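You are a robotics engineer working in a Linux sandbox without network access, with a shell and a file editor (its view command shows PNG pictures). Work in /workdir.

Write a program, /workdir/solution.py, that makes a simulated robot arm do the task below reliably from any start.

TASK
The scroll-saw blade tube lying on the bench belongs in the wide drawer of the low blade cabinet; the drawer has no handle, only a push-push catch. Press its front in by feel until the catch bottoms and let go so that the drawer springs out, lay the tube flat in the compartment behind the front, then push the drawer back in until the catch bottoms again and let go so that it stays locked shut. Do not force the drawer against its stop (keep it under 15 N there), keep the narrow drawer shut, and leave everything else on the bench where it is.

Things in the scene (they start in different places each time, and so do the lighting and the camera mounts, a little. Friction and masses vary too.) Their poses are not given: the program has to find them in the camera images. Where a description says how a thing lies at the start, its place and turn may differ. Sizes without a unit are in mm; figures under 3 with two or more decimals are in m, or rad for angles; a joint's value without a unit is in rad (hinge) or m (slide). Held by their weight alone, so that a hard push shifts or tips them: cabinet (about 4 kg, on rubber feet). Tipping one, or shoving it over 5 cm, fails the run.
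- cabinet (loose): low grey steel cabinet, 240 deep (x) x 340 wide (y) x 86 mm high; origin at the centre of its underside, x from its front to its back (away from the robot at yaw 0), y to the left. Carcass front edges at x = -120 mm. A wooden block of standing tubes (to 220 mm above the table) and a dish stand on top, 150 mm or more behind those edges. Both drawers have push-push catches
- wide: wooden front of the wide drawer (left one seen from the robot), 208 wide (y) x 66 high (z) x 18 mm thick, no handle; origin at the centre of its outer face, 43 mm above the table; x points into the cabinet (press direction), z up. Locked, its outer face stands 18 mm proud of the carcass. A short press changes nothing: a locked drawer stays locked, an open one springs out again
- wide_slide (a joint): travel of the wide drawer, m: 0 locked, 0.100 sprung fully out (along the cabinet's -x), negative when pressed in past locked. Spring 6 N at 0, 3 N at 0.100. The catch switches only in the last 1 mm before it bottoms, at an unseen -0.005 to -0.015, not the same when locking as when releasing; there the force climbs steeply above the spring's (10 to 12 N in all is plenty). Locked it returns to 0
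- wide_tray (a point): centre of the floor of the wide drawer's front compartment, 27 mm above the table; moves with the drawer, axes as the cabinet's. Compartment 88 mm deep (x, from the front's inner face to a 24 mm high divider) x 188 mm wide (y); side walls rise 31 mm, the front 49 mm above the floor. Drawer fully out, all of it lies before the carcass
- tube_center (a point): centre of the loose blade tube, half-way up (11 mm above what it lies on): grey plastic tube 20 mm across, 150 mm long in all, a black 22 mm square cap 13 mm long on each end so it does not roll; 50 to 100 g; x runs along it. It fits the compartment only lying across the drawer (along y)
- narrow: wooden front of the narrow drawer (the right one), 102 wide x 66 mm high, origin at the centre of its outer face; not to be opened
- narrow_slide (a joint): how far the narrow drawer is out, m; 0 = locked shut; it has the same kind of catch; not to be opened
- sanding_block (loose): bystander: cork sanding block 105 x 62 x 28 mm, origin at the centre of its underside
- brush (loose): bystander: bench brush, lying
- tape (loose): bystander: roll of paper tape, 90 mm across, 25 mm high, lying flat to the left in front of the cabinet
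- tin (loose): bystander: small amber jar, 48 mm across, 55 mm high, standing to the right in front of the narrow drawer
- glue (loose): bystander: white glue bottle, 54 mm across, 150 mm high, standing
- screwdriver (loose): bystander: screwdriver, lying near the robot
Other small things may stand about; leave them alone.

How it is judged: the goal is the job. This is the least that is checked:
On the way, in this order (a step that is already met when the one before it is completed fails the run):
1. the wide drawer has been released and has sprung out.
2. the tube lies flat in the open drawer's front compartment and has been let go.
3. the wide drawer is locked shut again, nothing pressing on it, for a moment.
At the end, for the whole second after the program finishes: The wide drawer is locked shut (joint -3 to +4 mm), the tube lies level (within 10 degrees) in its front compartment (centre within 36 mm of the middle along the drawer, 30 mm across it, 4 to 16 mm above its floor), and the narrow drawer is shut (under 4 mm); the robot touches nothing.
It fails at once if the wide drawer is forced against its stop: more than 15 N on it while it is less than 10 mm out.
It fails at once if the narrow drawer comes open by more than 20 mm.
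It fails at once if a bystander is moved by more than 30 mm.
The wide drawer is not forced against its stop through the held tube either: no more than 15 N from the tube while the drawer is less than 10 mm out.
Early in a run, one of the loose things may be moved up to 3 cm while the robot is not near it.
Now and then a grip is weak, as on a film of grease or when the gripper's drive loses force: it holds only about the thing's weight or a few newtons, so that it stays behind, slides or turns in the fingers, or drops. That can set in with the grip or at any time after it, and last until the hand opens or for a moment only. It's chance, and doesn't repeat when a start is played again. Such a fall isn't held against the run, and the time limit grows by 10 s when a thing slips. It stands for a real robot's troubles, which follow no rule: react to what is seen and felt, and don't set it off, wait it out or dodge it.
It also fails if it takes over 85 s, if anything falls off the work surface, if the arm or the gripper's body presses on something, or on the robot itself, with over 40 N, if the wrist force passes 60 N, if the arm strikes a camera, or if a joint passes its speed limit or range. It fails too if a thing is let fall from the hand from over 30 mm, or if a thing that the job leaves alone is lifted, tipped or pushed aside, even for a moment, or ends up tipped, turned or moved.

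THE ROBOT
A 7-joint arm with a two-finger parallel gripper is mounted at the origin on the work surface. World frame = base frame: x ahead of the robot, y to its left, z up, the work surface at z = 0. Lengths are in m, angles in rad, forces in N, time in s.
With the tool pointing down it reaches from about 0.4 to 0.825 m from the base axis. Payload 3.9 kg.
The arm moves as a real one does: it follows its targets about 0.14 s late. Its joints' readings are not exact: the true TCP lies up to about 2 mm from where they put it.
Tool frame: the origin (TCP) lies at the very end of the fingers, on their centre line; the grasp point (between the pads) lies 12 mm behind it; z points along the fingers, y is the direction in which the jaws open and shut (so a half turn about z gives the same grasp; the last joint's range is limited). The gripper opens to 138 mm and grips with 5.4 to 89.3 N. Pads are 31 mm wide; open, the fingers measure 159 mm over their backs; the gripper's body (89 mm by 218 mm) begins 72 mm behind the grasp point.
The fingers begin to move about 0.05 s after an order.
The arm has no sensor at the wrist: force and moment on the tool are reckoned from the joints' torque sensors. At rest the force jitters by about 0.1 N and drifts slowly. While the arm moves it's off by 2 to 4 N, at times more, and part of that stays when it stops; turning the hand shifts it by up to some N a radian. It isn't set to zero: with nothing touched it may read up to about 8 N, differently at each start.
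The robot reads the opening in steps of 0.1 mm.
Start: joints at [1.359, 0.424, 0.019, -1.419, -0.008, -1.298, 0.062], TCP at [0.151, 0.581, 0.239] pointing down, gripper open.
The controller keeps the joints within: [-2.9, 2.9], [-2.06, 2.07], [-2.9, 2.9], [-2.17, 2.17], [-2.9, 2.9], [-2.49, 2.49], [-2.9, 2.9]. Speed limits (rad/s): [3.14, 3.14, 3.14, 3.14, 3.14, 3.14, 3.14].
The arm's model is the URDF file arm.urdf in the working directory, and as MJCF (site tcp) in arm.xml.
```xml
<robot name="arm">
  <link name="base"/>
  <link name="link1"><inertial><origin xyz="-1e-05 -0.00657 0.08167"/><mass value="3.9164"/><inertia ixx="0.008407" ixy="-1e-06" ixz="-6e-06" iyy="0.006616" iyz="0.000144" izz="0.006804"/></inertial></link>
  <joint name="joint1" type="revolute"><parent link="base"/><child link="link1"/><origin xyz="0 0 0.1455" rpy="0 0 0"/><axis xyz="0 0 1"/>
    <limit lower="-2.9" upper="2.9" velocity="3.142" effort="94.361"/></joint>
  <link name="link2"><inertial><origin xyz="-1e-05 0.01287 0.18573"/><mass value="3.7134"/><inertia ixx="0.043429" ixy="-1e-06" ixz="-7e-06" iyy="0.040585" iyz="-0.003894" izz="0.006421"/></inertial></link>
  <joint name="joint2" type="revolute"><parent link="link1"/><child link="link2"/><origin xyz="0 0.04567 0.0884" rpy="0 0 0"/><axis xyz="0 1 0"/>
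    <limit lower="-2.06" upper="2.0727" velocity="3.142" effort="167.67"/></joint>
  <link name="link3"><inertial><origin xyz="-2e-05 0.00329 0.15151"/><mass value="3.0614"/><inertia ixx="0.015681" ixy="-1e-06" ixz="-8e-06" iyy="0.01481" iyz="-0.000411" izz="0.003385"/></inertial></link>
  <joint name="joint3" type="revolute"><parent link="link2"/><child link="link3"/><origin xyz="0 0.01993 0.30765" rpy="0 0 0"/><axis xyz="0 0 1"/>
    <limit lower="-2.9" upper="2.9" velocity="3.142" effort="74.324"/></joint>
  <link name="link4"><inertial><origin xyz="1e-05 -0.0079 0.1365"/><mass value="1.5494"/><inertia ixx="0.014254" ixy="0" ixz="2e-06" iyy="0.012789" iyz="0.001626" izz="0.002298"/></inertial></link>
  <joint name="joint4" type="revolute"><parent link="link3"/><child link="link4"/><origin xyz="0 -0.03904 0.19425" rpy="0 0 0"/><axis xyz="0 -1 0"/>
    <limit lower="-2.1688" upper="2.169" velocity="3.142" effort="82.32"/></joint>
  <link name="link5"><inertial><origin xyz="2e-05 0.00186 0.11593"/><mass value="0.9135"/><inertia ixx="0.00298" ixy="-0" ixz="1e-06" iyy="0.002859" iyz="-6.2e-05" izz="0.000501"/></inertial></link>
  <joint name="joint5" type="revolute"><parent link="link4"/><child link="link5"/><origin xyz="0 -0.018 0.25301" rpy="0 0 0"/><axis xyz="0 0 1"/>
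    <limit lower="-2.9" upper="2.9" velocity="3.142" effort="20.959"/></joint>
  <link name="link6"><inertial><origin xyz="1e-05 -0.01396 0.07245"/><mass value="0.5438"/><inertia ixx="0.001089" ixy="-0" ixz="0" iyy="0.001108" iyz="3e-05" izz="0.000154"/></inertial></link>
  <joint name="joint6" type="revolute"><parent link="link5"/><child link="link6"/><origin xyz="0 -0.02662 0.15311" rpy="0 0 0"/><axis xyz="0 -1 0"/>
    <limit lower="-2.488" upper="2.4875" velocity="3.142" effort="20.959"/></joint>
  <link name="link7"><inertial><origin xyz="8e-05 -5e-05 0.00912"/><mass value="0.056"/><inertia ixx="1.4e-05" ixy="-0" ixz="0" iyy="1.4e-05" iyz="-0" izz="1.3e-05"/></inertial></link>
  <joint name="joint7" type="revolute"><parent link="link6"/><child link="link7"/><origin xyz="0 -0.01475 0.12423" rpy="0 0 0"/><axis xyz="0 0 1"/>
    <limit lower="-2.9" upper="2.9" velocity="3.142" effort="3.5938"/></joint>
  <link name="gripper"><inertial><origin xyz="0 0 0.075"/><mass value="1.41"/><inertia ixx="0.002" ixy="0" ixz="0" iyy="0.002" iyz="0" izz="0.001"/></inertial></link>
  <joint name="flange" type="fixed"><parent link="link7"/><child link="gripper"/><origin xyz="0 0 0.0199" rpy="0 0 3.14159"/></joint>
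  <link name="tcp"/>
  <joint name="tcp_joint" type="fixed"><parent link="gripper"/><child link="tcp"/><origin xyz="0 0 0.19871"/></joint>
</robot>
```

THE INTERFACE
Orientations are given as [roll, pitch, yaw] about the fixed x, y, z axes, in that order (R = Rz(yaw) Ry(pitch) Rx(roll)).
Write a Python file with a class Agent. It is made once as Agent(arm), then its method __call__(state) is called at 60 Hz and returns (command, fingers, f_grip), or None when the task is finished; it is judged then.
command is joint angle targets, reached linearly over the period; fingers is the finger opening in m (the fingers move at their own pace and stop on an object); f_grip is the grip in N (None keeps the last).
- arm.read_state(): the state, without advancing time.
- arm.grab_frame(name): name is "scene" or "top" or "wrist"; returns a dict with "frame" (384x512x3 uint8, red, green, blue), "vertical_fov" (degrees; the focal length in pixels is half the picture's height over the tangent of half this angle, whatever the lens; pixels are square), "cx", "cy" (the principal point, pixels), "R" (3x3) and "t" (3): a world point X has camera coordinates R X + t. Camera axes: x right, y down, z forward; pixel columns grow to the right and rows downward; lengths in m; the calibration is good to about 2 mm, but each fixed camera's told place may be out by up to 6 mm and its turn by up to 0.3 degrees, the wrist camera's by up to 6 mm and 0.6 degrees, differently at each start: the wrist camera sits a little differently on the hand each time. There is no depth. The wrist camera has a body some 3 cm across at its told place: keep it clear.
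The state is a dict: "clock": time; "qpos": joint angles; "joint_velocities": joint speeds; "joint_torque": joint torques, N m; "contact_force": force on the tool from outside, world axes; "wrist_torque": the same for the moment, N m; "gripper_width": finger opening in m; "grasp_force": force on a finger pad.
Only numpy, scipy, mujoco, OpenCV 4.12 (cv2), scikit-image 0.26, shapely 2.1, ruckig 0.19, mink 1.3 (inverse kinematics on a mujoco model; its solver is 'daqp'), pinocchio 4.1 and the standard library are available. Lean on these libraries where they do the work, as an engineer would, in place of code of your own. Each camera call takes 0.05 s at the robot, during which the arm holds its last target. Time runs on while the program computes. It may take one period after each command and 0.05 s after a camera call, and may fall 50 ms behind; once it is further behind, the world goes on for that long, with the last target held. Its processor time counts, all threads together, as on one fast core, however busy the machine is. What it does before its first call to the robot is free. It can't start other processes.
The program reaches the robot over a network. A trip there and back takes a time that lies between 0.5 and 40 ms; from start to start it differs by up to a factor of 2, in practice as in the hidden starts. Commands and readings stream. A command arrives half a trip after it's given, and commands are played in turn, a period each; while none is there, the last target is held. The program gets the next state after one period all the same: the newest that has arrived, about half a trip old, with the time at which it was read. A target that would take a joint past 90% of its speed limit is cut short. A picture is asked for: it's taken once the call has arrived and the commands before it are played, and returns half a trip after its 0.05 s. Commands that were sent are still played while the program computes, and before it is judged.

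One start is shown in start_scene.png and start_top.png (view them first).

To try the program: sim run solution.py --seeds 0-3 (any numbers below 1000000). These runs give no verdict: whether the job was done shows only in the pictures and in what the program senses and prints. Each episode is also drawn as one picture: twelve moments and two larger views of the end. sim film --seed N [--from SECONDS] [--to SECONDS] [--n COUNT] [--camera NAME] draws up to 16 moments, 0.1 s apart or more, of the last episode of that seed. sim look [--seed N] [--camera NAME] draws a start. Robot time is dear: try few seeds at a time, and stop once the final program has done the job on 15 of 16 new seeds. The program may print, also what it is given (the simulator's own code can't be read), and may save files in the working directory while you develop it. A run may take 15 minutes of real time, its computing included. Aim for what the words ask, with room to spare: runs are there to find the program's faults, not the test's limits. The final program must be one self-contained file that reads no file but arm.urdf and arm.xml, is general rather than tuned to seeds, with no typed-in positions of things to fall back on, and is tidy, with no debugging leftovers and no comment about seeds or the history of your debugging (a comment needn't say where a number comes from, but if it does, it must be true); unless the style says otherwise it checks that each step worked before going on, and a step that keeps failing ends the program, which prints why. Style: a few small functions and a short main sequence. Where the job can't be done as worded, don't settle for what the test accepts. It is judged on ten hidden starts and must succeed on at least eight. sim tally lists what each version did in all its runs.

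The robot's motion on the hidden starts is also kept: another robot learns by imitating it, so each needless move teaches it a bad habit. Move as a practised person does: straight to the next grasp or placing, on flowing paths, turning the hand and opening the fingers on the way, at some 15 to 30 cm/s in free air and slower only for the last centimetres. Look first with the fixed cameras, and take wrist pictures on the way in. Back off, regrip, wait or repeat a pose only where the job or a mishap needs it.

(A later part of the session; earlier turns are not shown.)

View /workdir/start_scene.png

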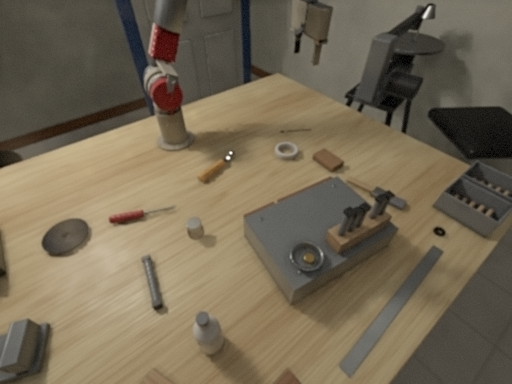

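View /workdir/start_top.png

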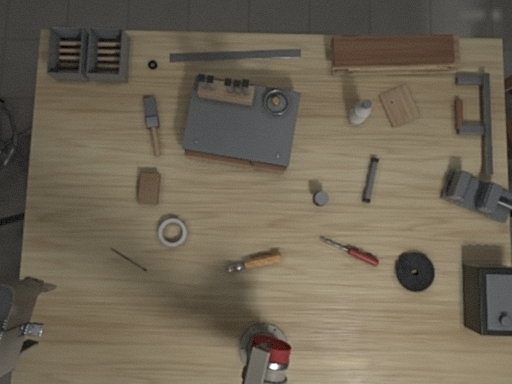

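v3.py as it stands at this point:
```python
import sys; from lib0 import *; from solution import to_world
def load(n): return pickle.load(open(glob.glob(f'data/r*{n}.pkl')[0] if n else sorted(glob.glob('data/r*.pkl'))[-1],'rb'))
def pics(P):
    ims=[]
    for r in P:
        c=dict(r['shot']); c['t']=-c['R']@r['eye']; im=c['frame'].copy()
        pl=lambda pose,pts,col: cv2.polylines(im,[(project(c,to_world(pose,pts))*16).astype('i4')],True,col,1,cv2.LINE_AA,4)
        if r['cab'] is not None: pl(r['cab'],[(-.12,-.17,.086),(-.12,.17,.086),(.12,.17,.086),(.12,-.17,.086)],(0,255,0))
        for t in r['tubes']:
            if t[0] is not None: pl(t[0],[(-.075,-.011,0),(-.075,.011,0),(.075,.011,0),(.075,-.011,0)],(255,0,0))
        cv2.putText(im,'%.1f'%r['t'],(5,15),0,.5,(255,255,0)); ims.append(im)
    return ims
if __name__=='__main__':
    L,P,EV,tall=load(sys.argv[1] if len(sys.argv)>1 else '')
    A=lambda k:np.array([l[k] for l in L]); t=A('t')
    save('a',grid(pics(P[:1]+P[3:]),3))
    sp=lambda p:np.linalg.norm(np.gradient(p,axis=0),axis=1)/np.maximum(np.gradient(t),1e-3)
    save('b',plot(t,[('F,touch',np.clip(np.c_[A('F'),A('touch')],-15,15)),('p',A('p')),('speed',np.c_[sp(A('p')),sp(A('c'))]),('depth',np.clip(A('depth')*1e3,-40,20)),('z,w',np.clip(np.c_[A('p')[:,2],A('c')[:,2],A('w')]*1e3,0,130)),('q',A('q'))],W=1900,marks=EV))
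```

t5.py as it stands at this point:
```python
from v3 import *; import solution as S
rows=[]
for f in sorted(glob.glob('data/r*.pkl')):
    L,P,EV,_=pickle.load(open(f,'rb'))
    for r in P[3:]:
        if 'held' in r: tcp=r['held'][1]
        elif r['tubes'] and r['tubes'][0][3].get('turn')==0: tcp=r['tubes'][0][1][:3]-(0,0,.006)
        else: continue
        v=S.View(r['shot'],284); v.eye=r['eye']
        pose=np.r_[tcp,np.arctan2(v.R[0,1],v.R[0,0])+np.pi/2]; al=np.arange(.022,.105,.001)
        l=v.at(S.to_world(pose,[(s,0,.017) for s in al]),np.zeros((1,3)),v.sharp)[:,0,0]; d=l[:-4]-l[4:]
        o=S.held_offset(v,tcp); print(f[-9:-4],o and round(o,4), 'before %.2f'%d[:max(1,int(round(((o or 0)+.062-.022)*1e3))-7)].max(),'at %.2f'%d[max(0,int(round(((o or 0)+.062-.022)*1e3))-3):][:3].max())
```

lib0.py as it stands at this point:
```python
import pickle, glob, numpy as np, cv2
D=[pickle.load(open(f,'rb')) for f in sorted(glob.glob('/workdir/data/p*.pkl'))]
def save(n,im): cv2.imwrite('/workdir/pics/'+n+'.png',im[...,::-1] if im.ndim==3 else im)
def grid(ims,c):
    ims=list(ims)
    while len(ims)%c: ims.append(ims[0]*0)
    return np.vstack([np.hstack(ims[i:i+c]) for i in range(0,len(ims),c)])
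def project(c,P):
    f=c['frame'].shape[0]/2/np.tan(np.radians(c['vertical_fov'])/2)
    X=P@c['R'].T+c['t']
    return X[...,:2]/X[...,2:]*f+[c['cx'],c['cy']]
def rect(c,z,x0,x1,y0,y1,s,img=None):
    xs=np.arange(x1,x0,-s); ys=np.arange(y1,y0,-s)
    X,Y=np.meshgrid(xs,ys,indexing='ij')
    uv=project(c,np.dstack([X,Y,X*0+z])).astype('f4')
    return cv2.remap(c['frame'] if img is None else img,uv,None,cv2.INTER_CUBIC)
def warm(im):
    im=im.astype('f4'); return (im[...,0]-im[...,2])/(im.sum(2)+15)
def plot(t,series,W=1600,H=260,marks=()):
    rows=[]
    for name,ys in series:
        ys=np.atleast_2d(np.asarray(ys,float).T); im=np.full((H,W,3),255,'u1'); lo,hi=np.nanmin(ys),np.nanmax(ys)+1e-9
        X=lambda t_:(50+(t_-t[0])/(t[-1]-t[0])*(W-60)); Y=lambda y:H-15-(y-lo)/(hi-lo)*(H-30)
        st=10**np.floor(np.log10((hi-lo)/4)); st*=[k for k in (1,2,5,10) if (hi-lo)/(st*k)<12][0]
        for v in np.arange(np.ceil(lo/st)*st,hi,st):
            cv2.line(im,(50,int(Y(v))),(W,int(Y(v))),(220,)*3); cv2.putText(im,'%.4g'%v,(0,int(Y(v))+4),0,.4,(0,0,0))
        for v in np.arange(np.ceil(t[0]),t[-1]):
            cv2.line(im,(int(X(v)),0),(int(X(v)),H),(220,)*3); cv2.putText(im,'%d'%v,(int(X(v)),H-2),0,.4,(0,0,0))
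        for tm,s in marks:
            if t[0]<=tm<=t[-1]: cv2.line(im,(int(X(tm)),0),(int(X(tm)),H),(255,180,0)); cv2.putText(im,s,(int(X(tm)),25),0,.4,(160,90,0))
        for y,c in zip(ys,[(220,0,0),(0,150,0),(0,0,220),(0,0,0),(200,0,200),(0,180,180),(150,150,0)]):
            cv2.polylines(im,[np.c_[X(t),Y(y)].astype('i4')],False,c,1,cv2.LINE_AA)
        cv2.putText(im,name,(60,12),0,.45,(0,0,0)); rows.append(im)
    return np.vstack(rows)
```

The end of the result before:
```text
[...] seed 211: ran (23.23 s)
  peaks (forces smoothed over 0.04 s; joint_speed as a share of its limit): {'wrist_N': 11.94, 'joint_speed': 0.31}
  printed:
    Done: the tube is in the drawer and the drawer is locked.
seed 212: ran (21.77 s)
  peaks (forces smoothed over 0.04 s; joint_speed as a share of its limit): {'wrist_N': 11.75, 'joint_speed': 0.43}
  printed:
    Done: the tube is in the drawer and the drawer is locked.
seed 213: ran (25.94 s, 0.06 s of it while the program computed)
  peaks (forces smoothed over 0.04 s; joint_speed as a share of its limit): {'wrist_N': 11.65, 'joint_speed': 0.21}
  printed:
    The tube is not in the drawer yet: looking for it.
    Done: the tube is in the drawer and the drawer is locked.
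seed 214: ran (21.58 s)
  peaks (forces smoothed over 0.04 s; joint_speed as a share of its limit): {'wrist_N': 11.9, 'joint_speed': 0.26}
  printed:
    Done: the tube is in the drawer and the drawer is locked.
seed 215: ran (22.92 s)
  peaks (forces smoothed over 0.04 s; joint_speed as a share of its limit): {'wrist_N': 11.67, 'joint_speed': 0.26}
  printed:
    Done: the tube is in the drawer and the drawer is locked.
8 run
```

```bash
cd /workdir; python - <<'E'
import cv2,glob,numpy as np
from lib0 import grid
o=[]
for s in range(200,216):
    im=cv2.imread(glob.glob(f'pics/film_*_{s}.png')[0]); t=np.vstack([np.hstack([im[:225,:300],im[450:675,900:]]),cv2.resize(im[675:],(600,225),interpolation=cv2.INTER_AREA)]); cv2.putText(t,str(s),(250,20),0,.7,(0,255,255),2); o.append(t)
cv2.imwrite('pics/d.png',grid(o[:8],3)); cv2.imwrite('pics/c.png',grid(o[8:],3))
E
sim film --seed 213 --from 10 --to 19 --n 16 --camera wrist; sim film --seed 209 --from 9 --to 13.5 --n 8 --camera wrist;  sim film --seed 210 --from 10.5 --to 15 --n 8 --camera wrist
cat solution.py devtail.py > dev.py; sim run dev.py --seeds 209,210 | grep -v "cab \["; python - <<'E'
from v3 import *
for f in sorted(glob.glob('data/r*.pkl'))[-2:]:
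    L=pickle.load(open(f,'rb'))[0]; F=np.array([np.linalg.norm(l['F']) for l in L]); F=np.convolve(F,np.ones(3)/3,'same'); i=F.argmax(); print(f[-9:],F[i].round(1),L[i]['t'],L[i]['tag'],L[i]['F'].round(1),L[i]['p'].round(3),L[i]['depth'])
E
```

View /workdir/pics/d.png

View /workdir/pics/c.png

```text
picture: /workdir/pics/part_1_213.png
picture: /workdir/pics/part_2_209.png
picture: /workdir/pics/part_3_210.png
seed 209: ran (20.57 s)
  peaks (forces smoothed over 0.04 s; joint_speed as a share of its limit): {'wrist_N': 11.71, 'joint_speed': 0.56}
  printed:
    0.00 tube [0.52   0.402  0.011  0.0492] [2.19]
    5.51 press> 0.0013
    6.34 let_go> True
    8.21 tube [ 0.525   0.436   0.011  -0.0408] [2.64]
    11.94 held -0.003
    13.82 tube [0.5277 0.1796 0.038  1.4236] [2.65]
    17.82 press> -0.0198
    18.58 let_go> False
    Done: the tube is in the drawer and the drawer is locked.
    peak touch 11.0  peak total 11.5  peak fz 6.1
    log 1799223092171942368
seed 210: ran (22.04 s)
  peaks (forces smoothed over 0.04 s; joint_speed as a share of its limit): {'wrist_N': 11.44, 'joint_speed': 0.24}
  printed:
    0.00 tube [ 0.425   0.451   0.011  -0.0408] [2.51]
    5.60 press> -0.0031
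    6.39 let_go> True
    8.82 tube [ 0.407   0.478   0.011  -0.0608] [2.91]
    13.33 held -0.002
    15.23 tube [0.546  0.0314 0.038  1.6139] [2.69]
    19.28 press> -0.0194
    20.05 let_go> False
    Done: the tube is in the drawer and the drawer is locked.
    peak touch 10.7  peak total 11.2  peak fz 6.9
    log 1799223092813967127
seed 209 drawn, picture: /workdir/pics/film_64_209.png
seed 210 drawn, picture: /workdir/pics/film_64_210.png
2 run
42368.pkl 11.9 18.0167 let_go [-11.7   1.9   1.8] [0.565 0.189 0.053] 0.0092005089926262
67127.pkl 12.2 17.4 lock_drawer [-8.9 -0.6  8.9] [0.548 0.046 0.053] -0.024795696000608686
```

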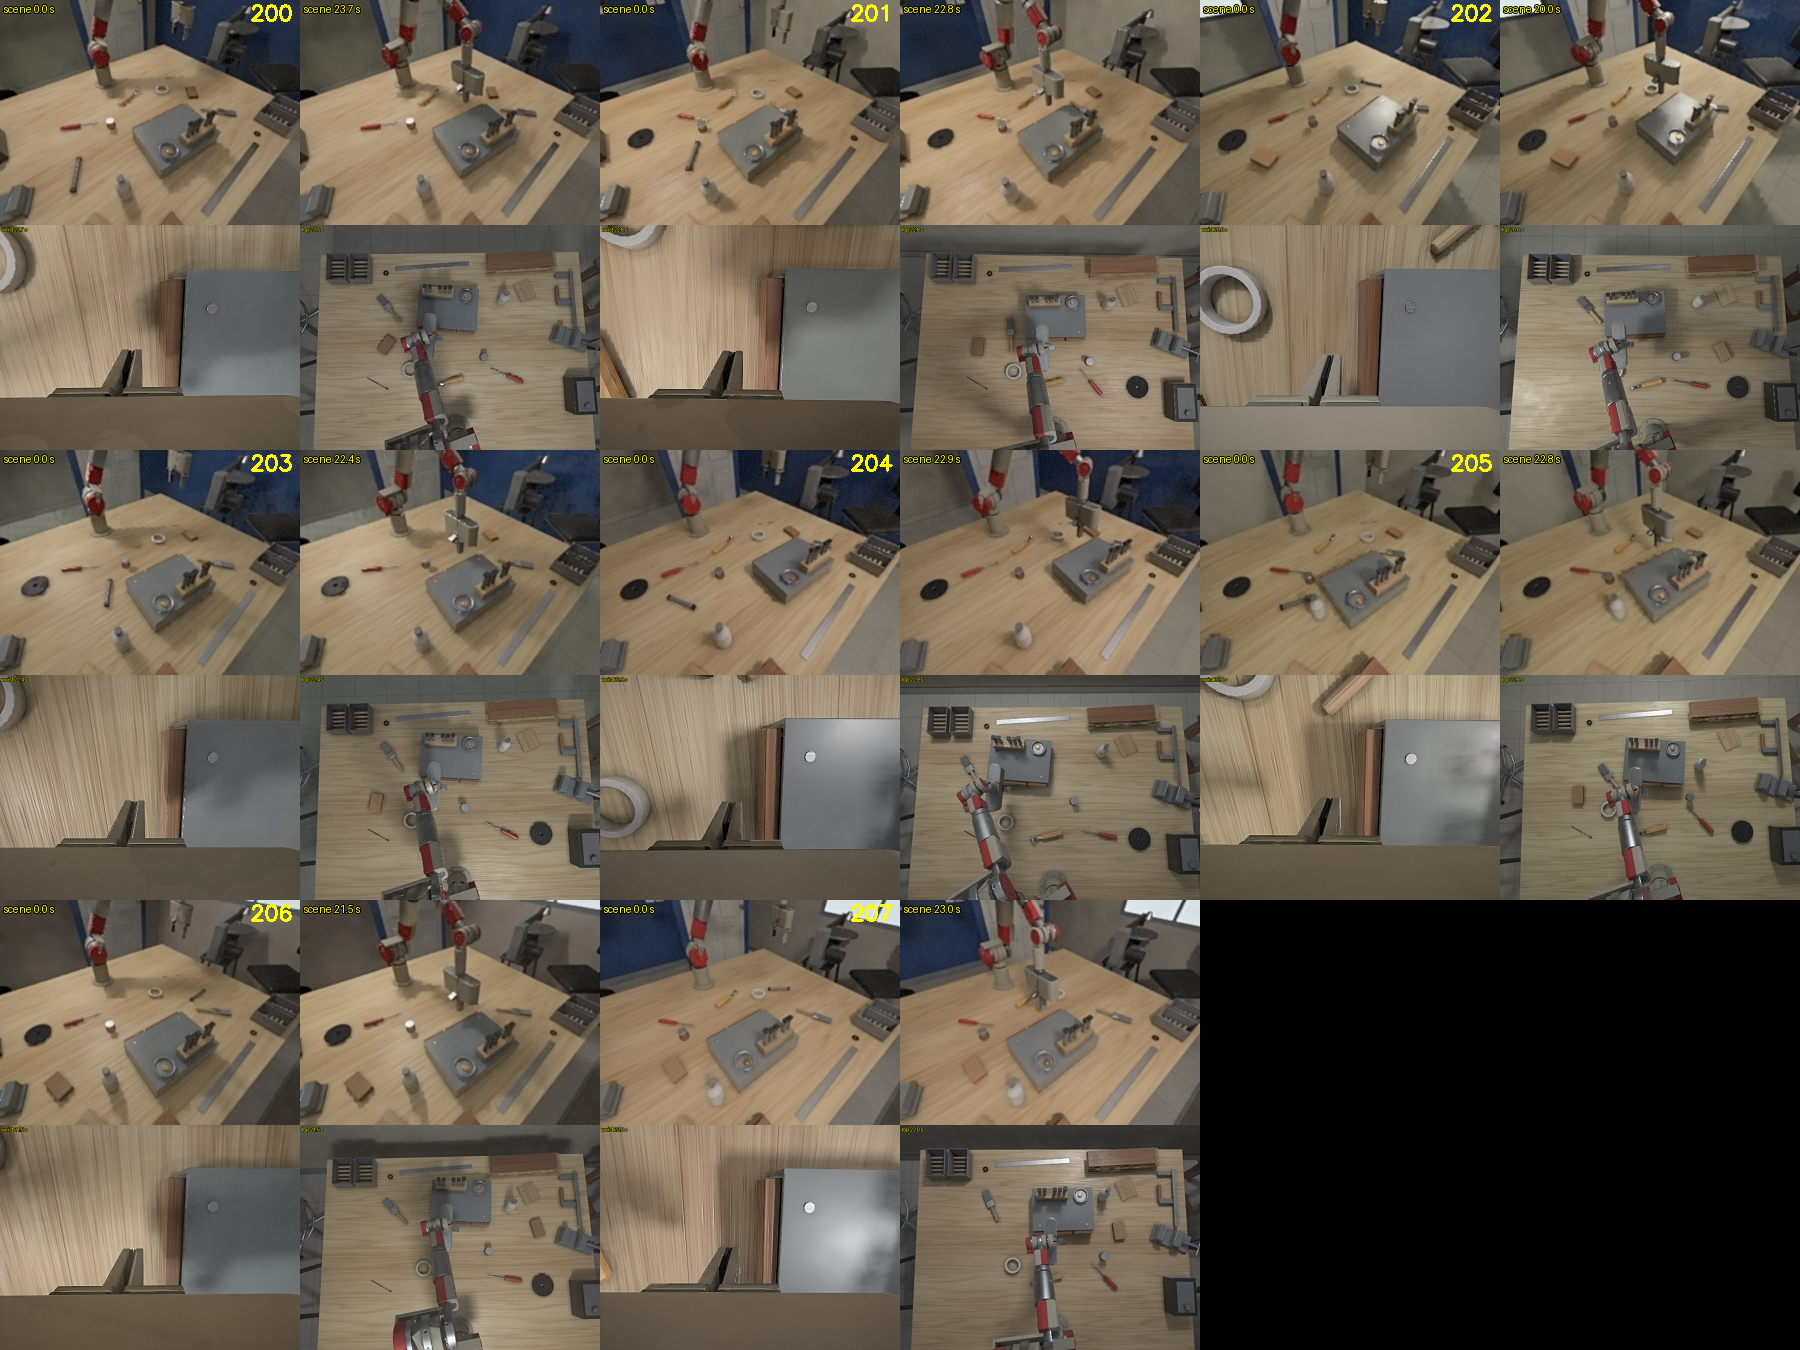

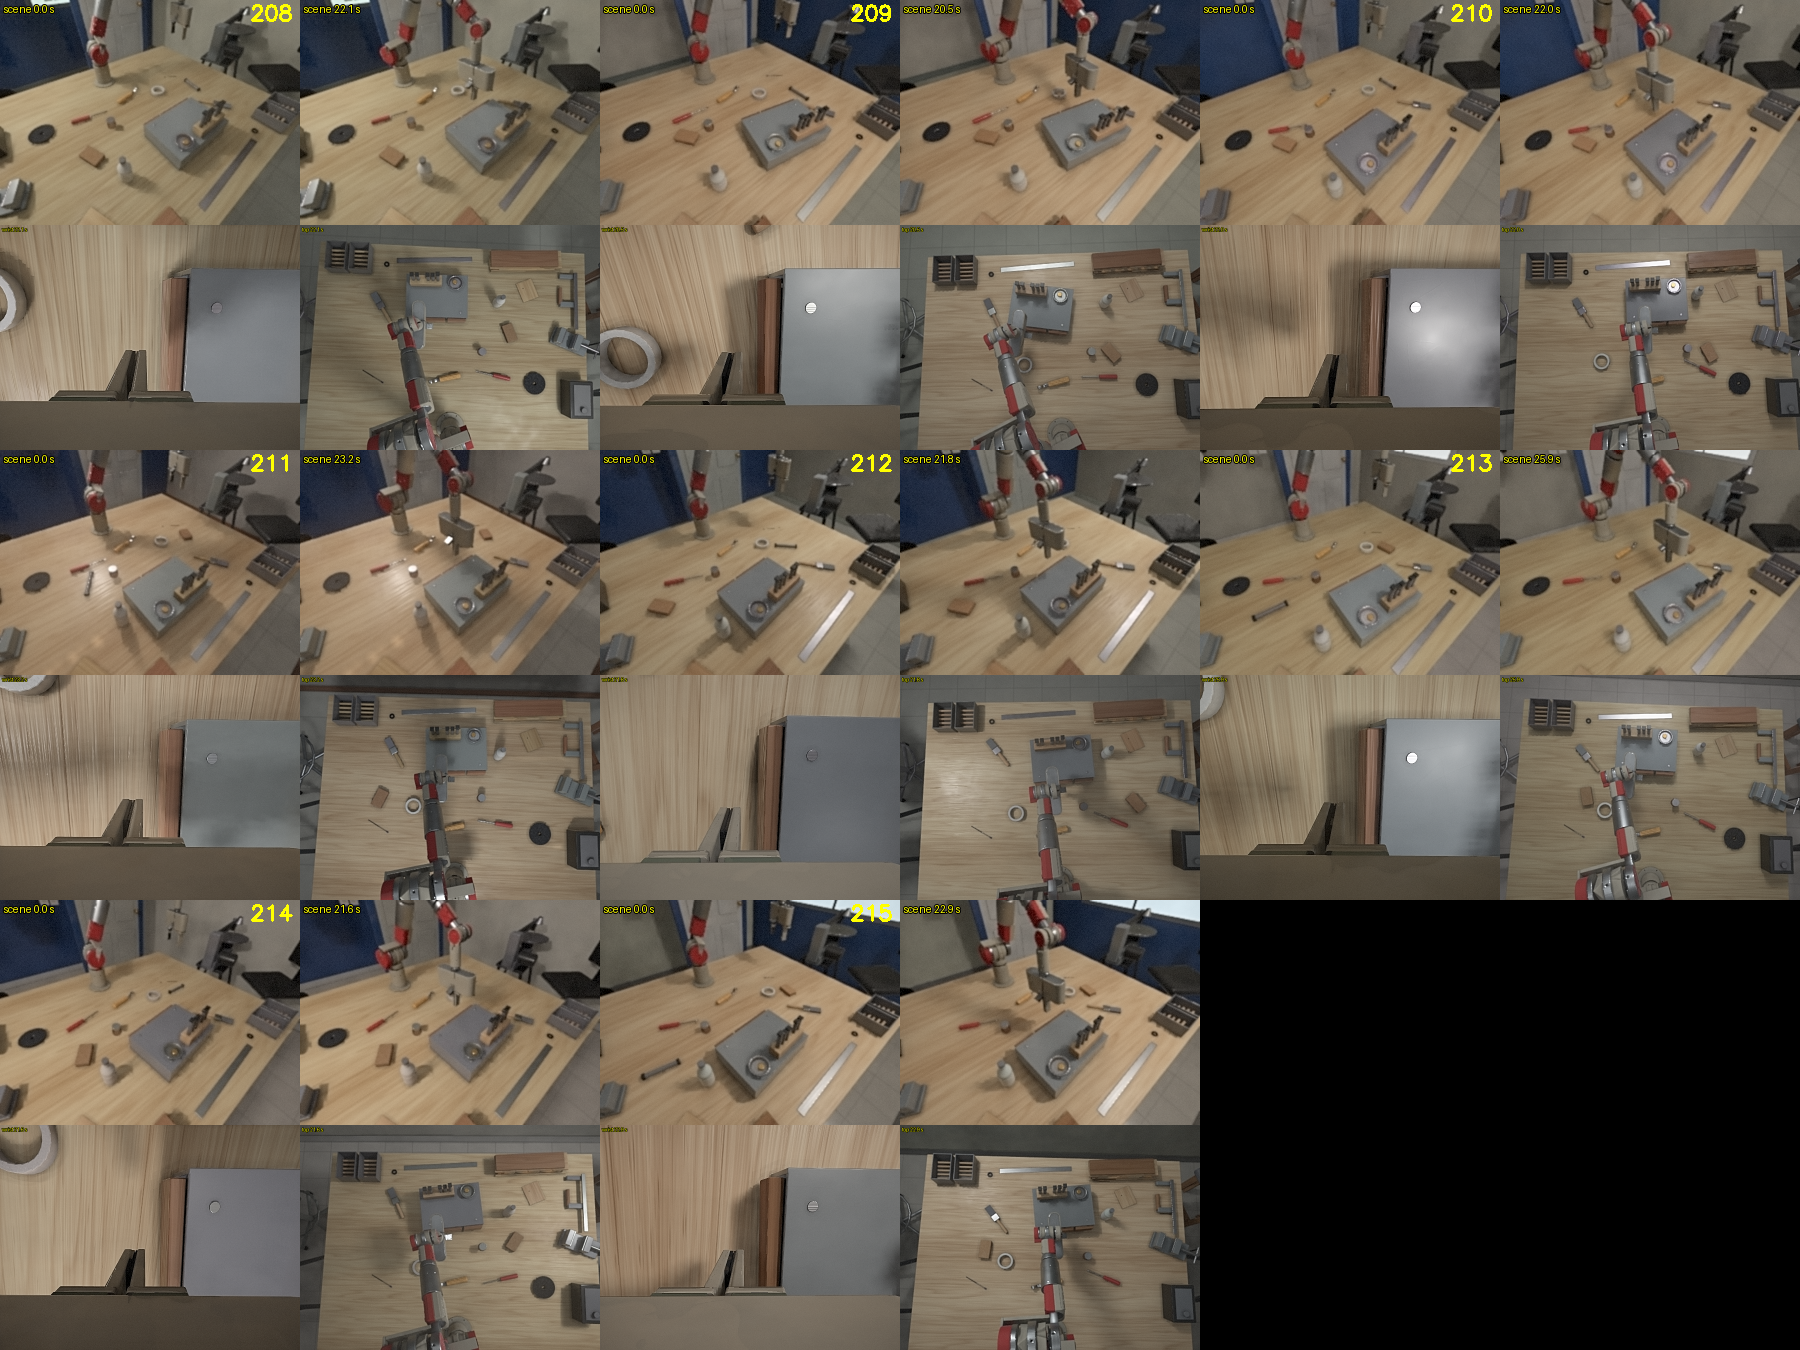

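View /workdir/pics/part_1_213.png

View /workdir/pics/part_2_209.png

View /workdir/pics/part_3_210.png

```bash
cd /workdir; sim tally solution.py; mkdir -p scratch; mv probe.py exp1.py part1.py lib0.py t?.py v?.py dev*.py inj.py rep.py ?.txt data scratch/; ls; grep -n -i "seed\|debug\|pickle" solution.py
```

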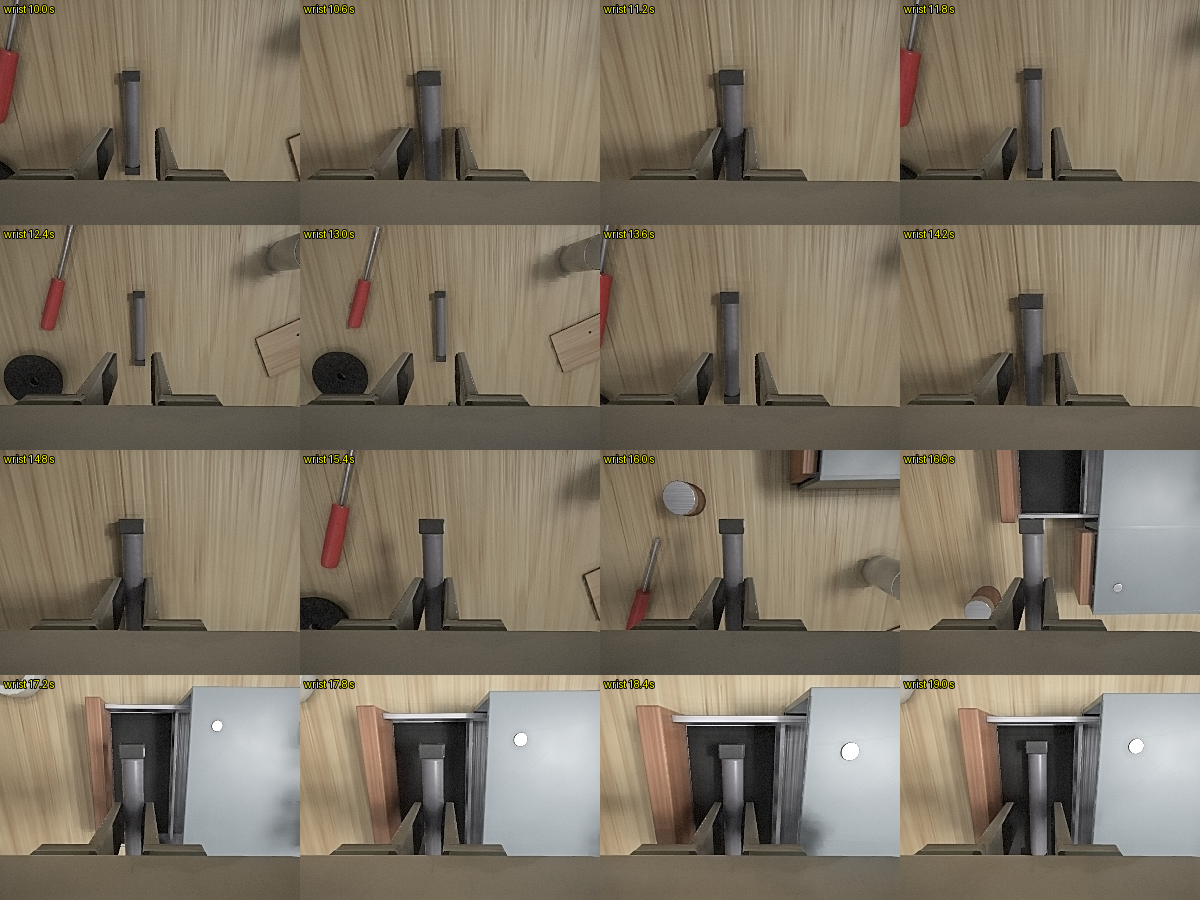

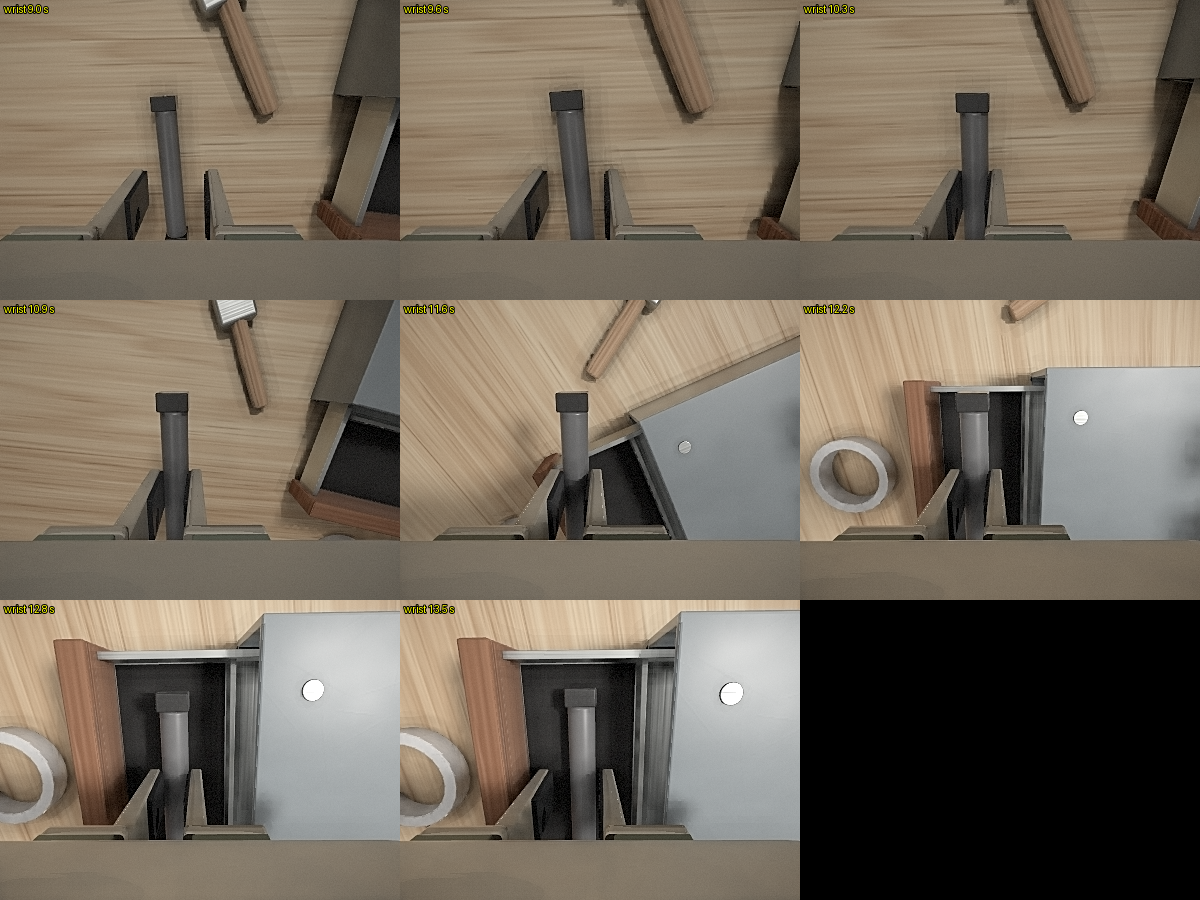

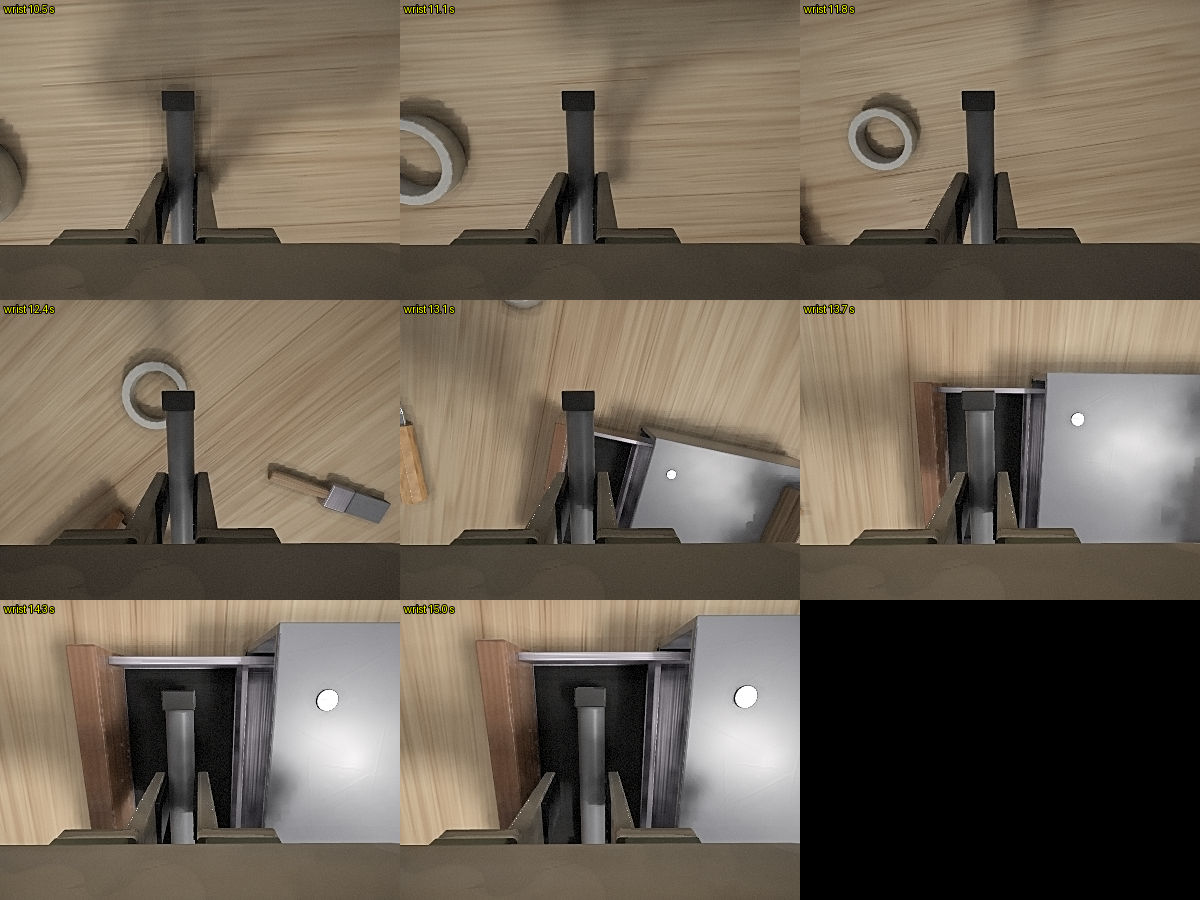

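```text
versions 1-3: 18 runs
version 4, dev.py: 6 runs, on seeds 2-7; peak wrist force 14 N, highest fall 0 mm, largest shift of a thing to be left alone 0 mm
version 5, dev.py: 4 runs, on seeds 6-9; peak wrist force 12 N, highest fall 0 mm, largest shift of a thing to be left alone 0 mm
version 6, devA.py: 1 runs, on seeds 10; peak wrist force 11 N, highest fall 2 mm, largest shift of a thing to be left alone 0 mm
version 7, devB.py: 1 runs, on seeds 11; peak wrist force 31 N, highest fall 93 mm, largest shift of a thing to be left alone 0 mm
version 8, devC.py: 2 runs, on seeds 12-13; peak wrist force 11 N, highest fall 45 mm, largest shift of a thing to be left alone 0 mm
version 9, devD.py: 2 runs, on seeds 14-15; peak wrist force 12 N, highest fall 104 mm, largest shift of a thing to be left alone 0 mm
version 10, dev.py: 4 runs, on seeds 118,143,151,166; peak wrist force 16 N, highest fall 0 mm, largest shift of a thing to be left alone 9 mm
version 11, dev.py: 2 runs, on seeds 118,141; peak wrist force 20 N, highest fall 0 mm, largest shift of a thing to be left alone 0 mm
version 12, devB.py: 2 runs, on seeds 11,16; peak wrist force 55 N, highest fall 50 mm, largest shift of a thing to be left alone 0 mm
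version 13, devB.py: 4 runs, on seeds 11,16-18; peak wrist force 12 N, highest fall 92 mm, largest shift of a thing to be left alone 0 mm
version 14, solution.py as it stands: 16 runs, on seeds 200-215; peak wrist force 16 N, highest fall 0 mm, largest shift of a thing to be left alone 0 mm
version 15, dev.py: 2 runs, on seeds 209-210; peak wrist force 12 N, highest fall 0 mm, largest shift of a thing to be left alone 0 mm
arm.urdf
arm.xml
pics
scratch
solution.py
start_scene.png
start_top.png
```

```bash
cd /workdir/scratch; sed -i 's#/workdir/data#/workdir/scratch/data#' lib0.py; PYTHONDONTWRITEBYTECODE=1 PYTHONPATH=/workdir python - <<'E'
from v3 import *
L,P,EV,_=load('00842505242'); o=[]
for r in (P[5],P[-1]):
    c=dict(r['shot']); c['t']=-c['R']@r['eye']; im=rect(c,.015,.45,.67,.31,.53,.0005)[:440,:440].copy(); im[::40]=255; im[:,::40]=255; o.append(im)
save('d',np.hstack(o))
E
rm -rf ../__pycache__
```

View /workdir/pics/d.png

```text
Traceback (most recent call last):
  File "<stdin>", line 1, in <module>
  File "/workdir/scratch/v3.py", line 1, in <module>
    import sys; from lib0 import *; from solution import to_world
                ^^^^^^^^^^^^^^^^^^
  File "/workdir/scratch/lib0.py", line 1, in <module>
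    import pickle, glob, numpy as np, cv2
ModuleNotFoundError: No module named 'cv2'
```

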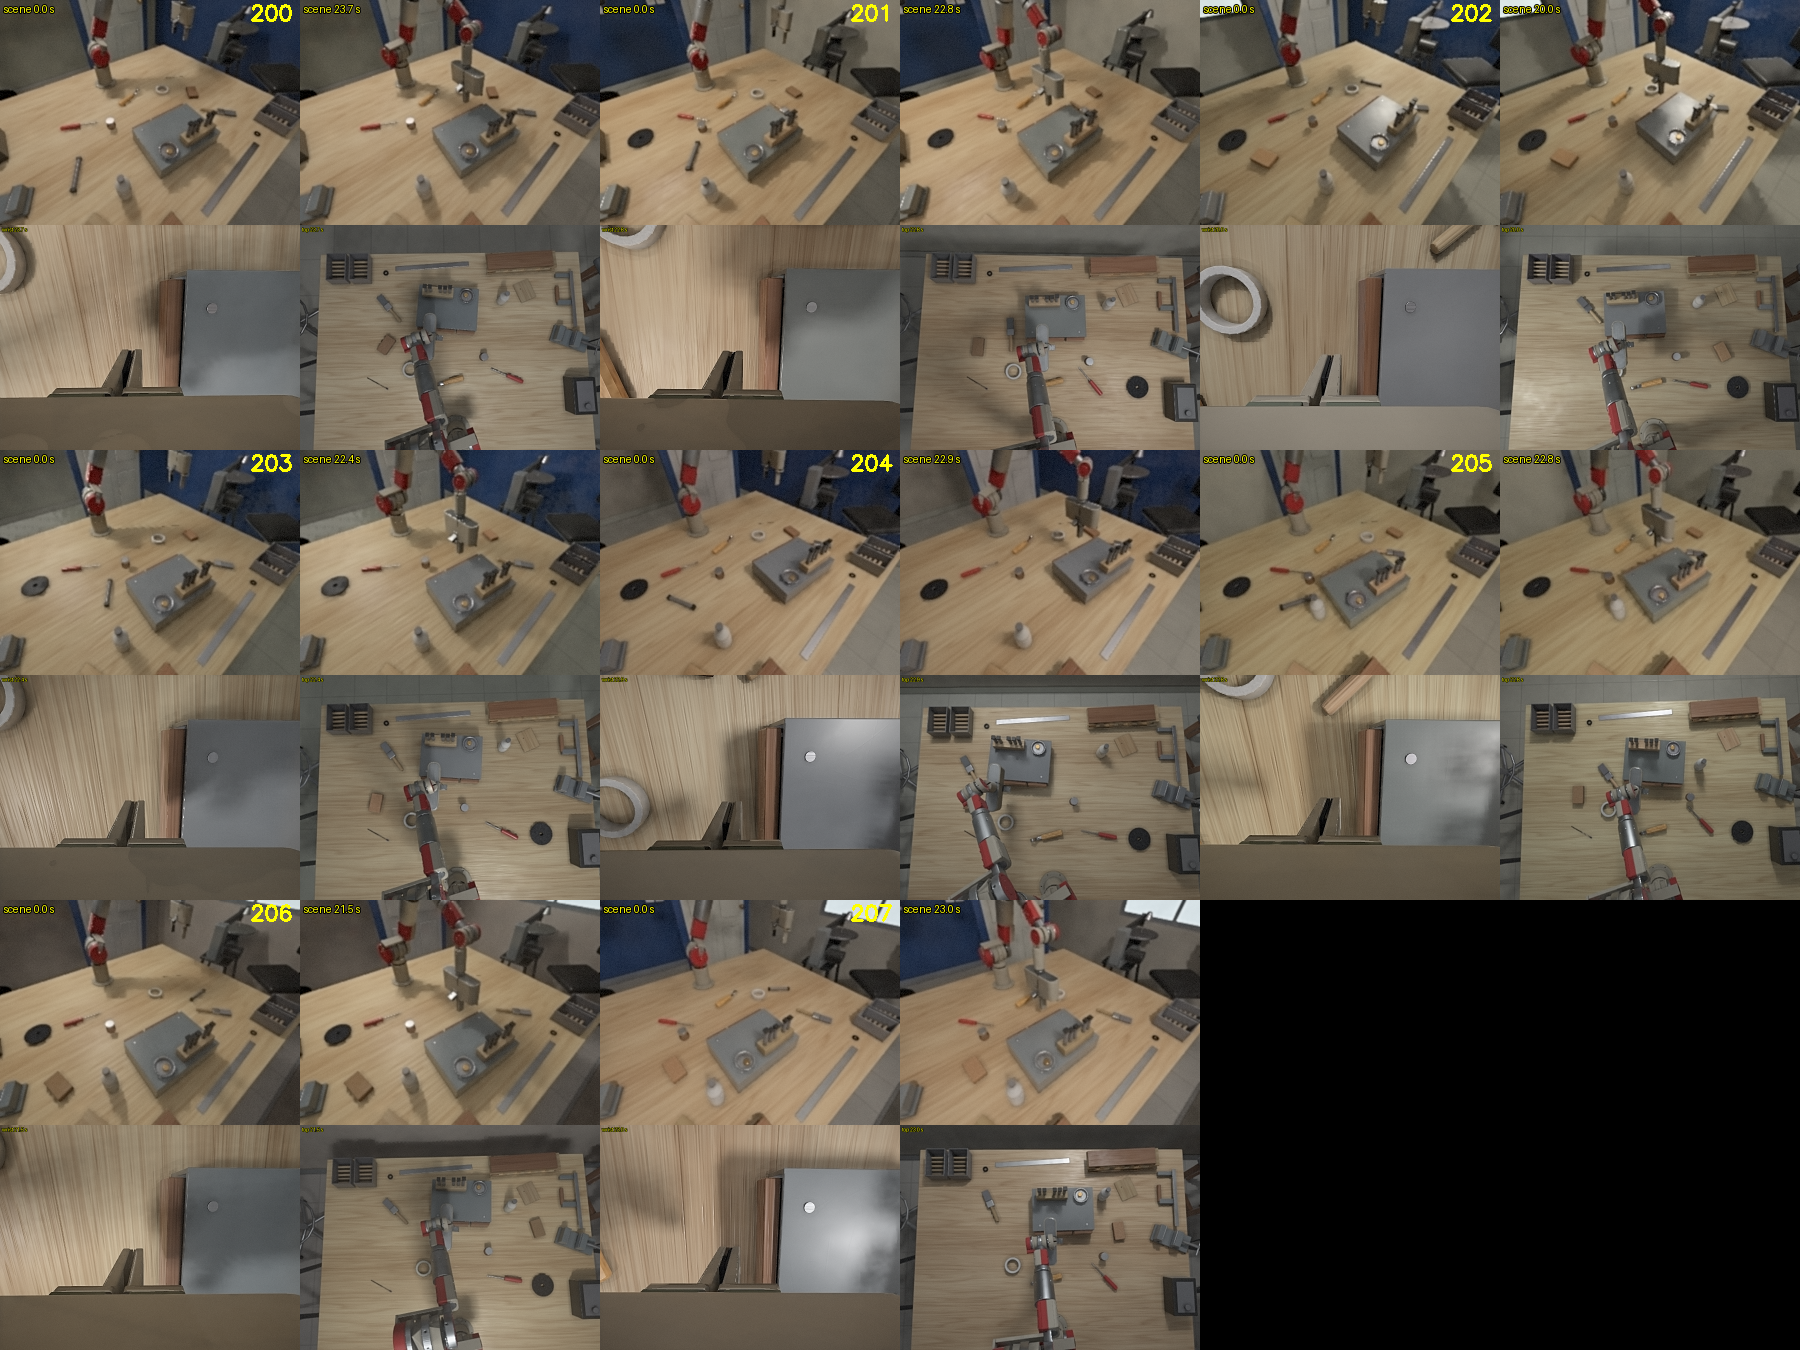

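```bash
cd /workdir/scratch; python -B - <<'E'
import sys; sys.path.append('/workdir')
from v3 import *
L,P,EV,_=load('00842505242'); o=[]
for r in (P[5],P[-1]):
    c=dict(r['shot']); c['t']=-c['R']@r['eye']; im=rect(c,.015,.45,.67,.31,.53,.0005)[:440,:440].copy(); im[::40]=255; im[:,::40]=255; o.append(im)
save('e',np.hstack(o))
E
cd ..; sim film --seed 151 --from 9 --to 13.5 --n 12 --camera scene
```

View /workdir/pics/e.png

View /workdir/pics/part_4_151.png

```text
picture: /workdir/pics/part_4_151.png
```

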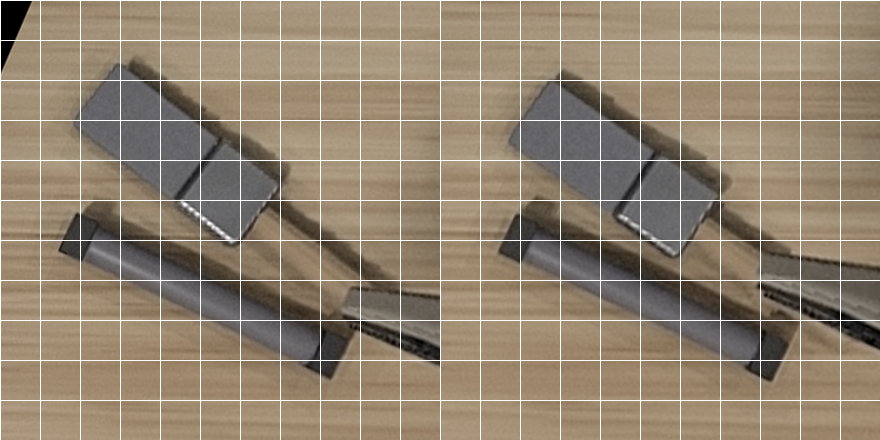

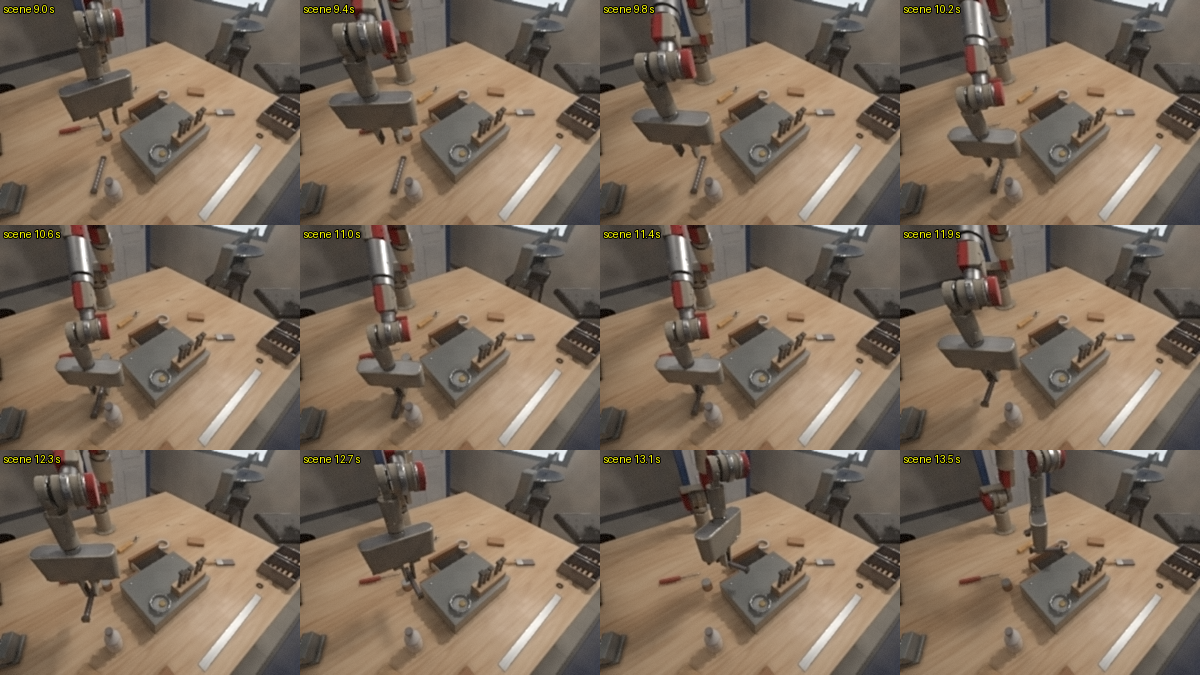

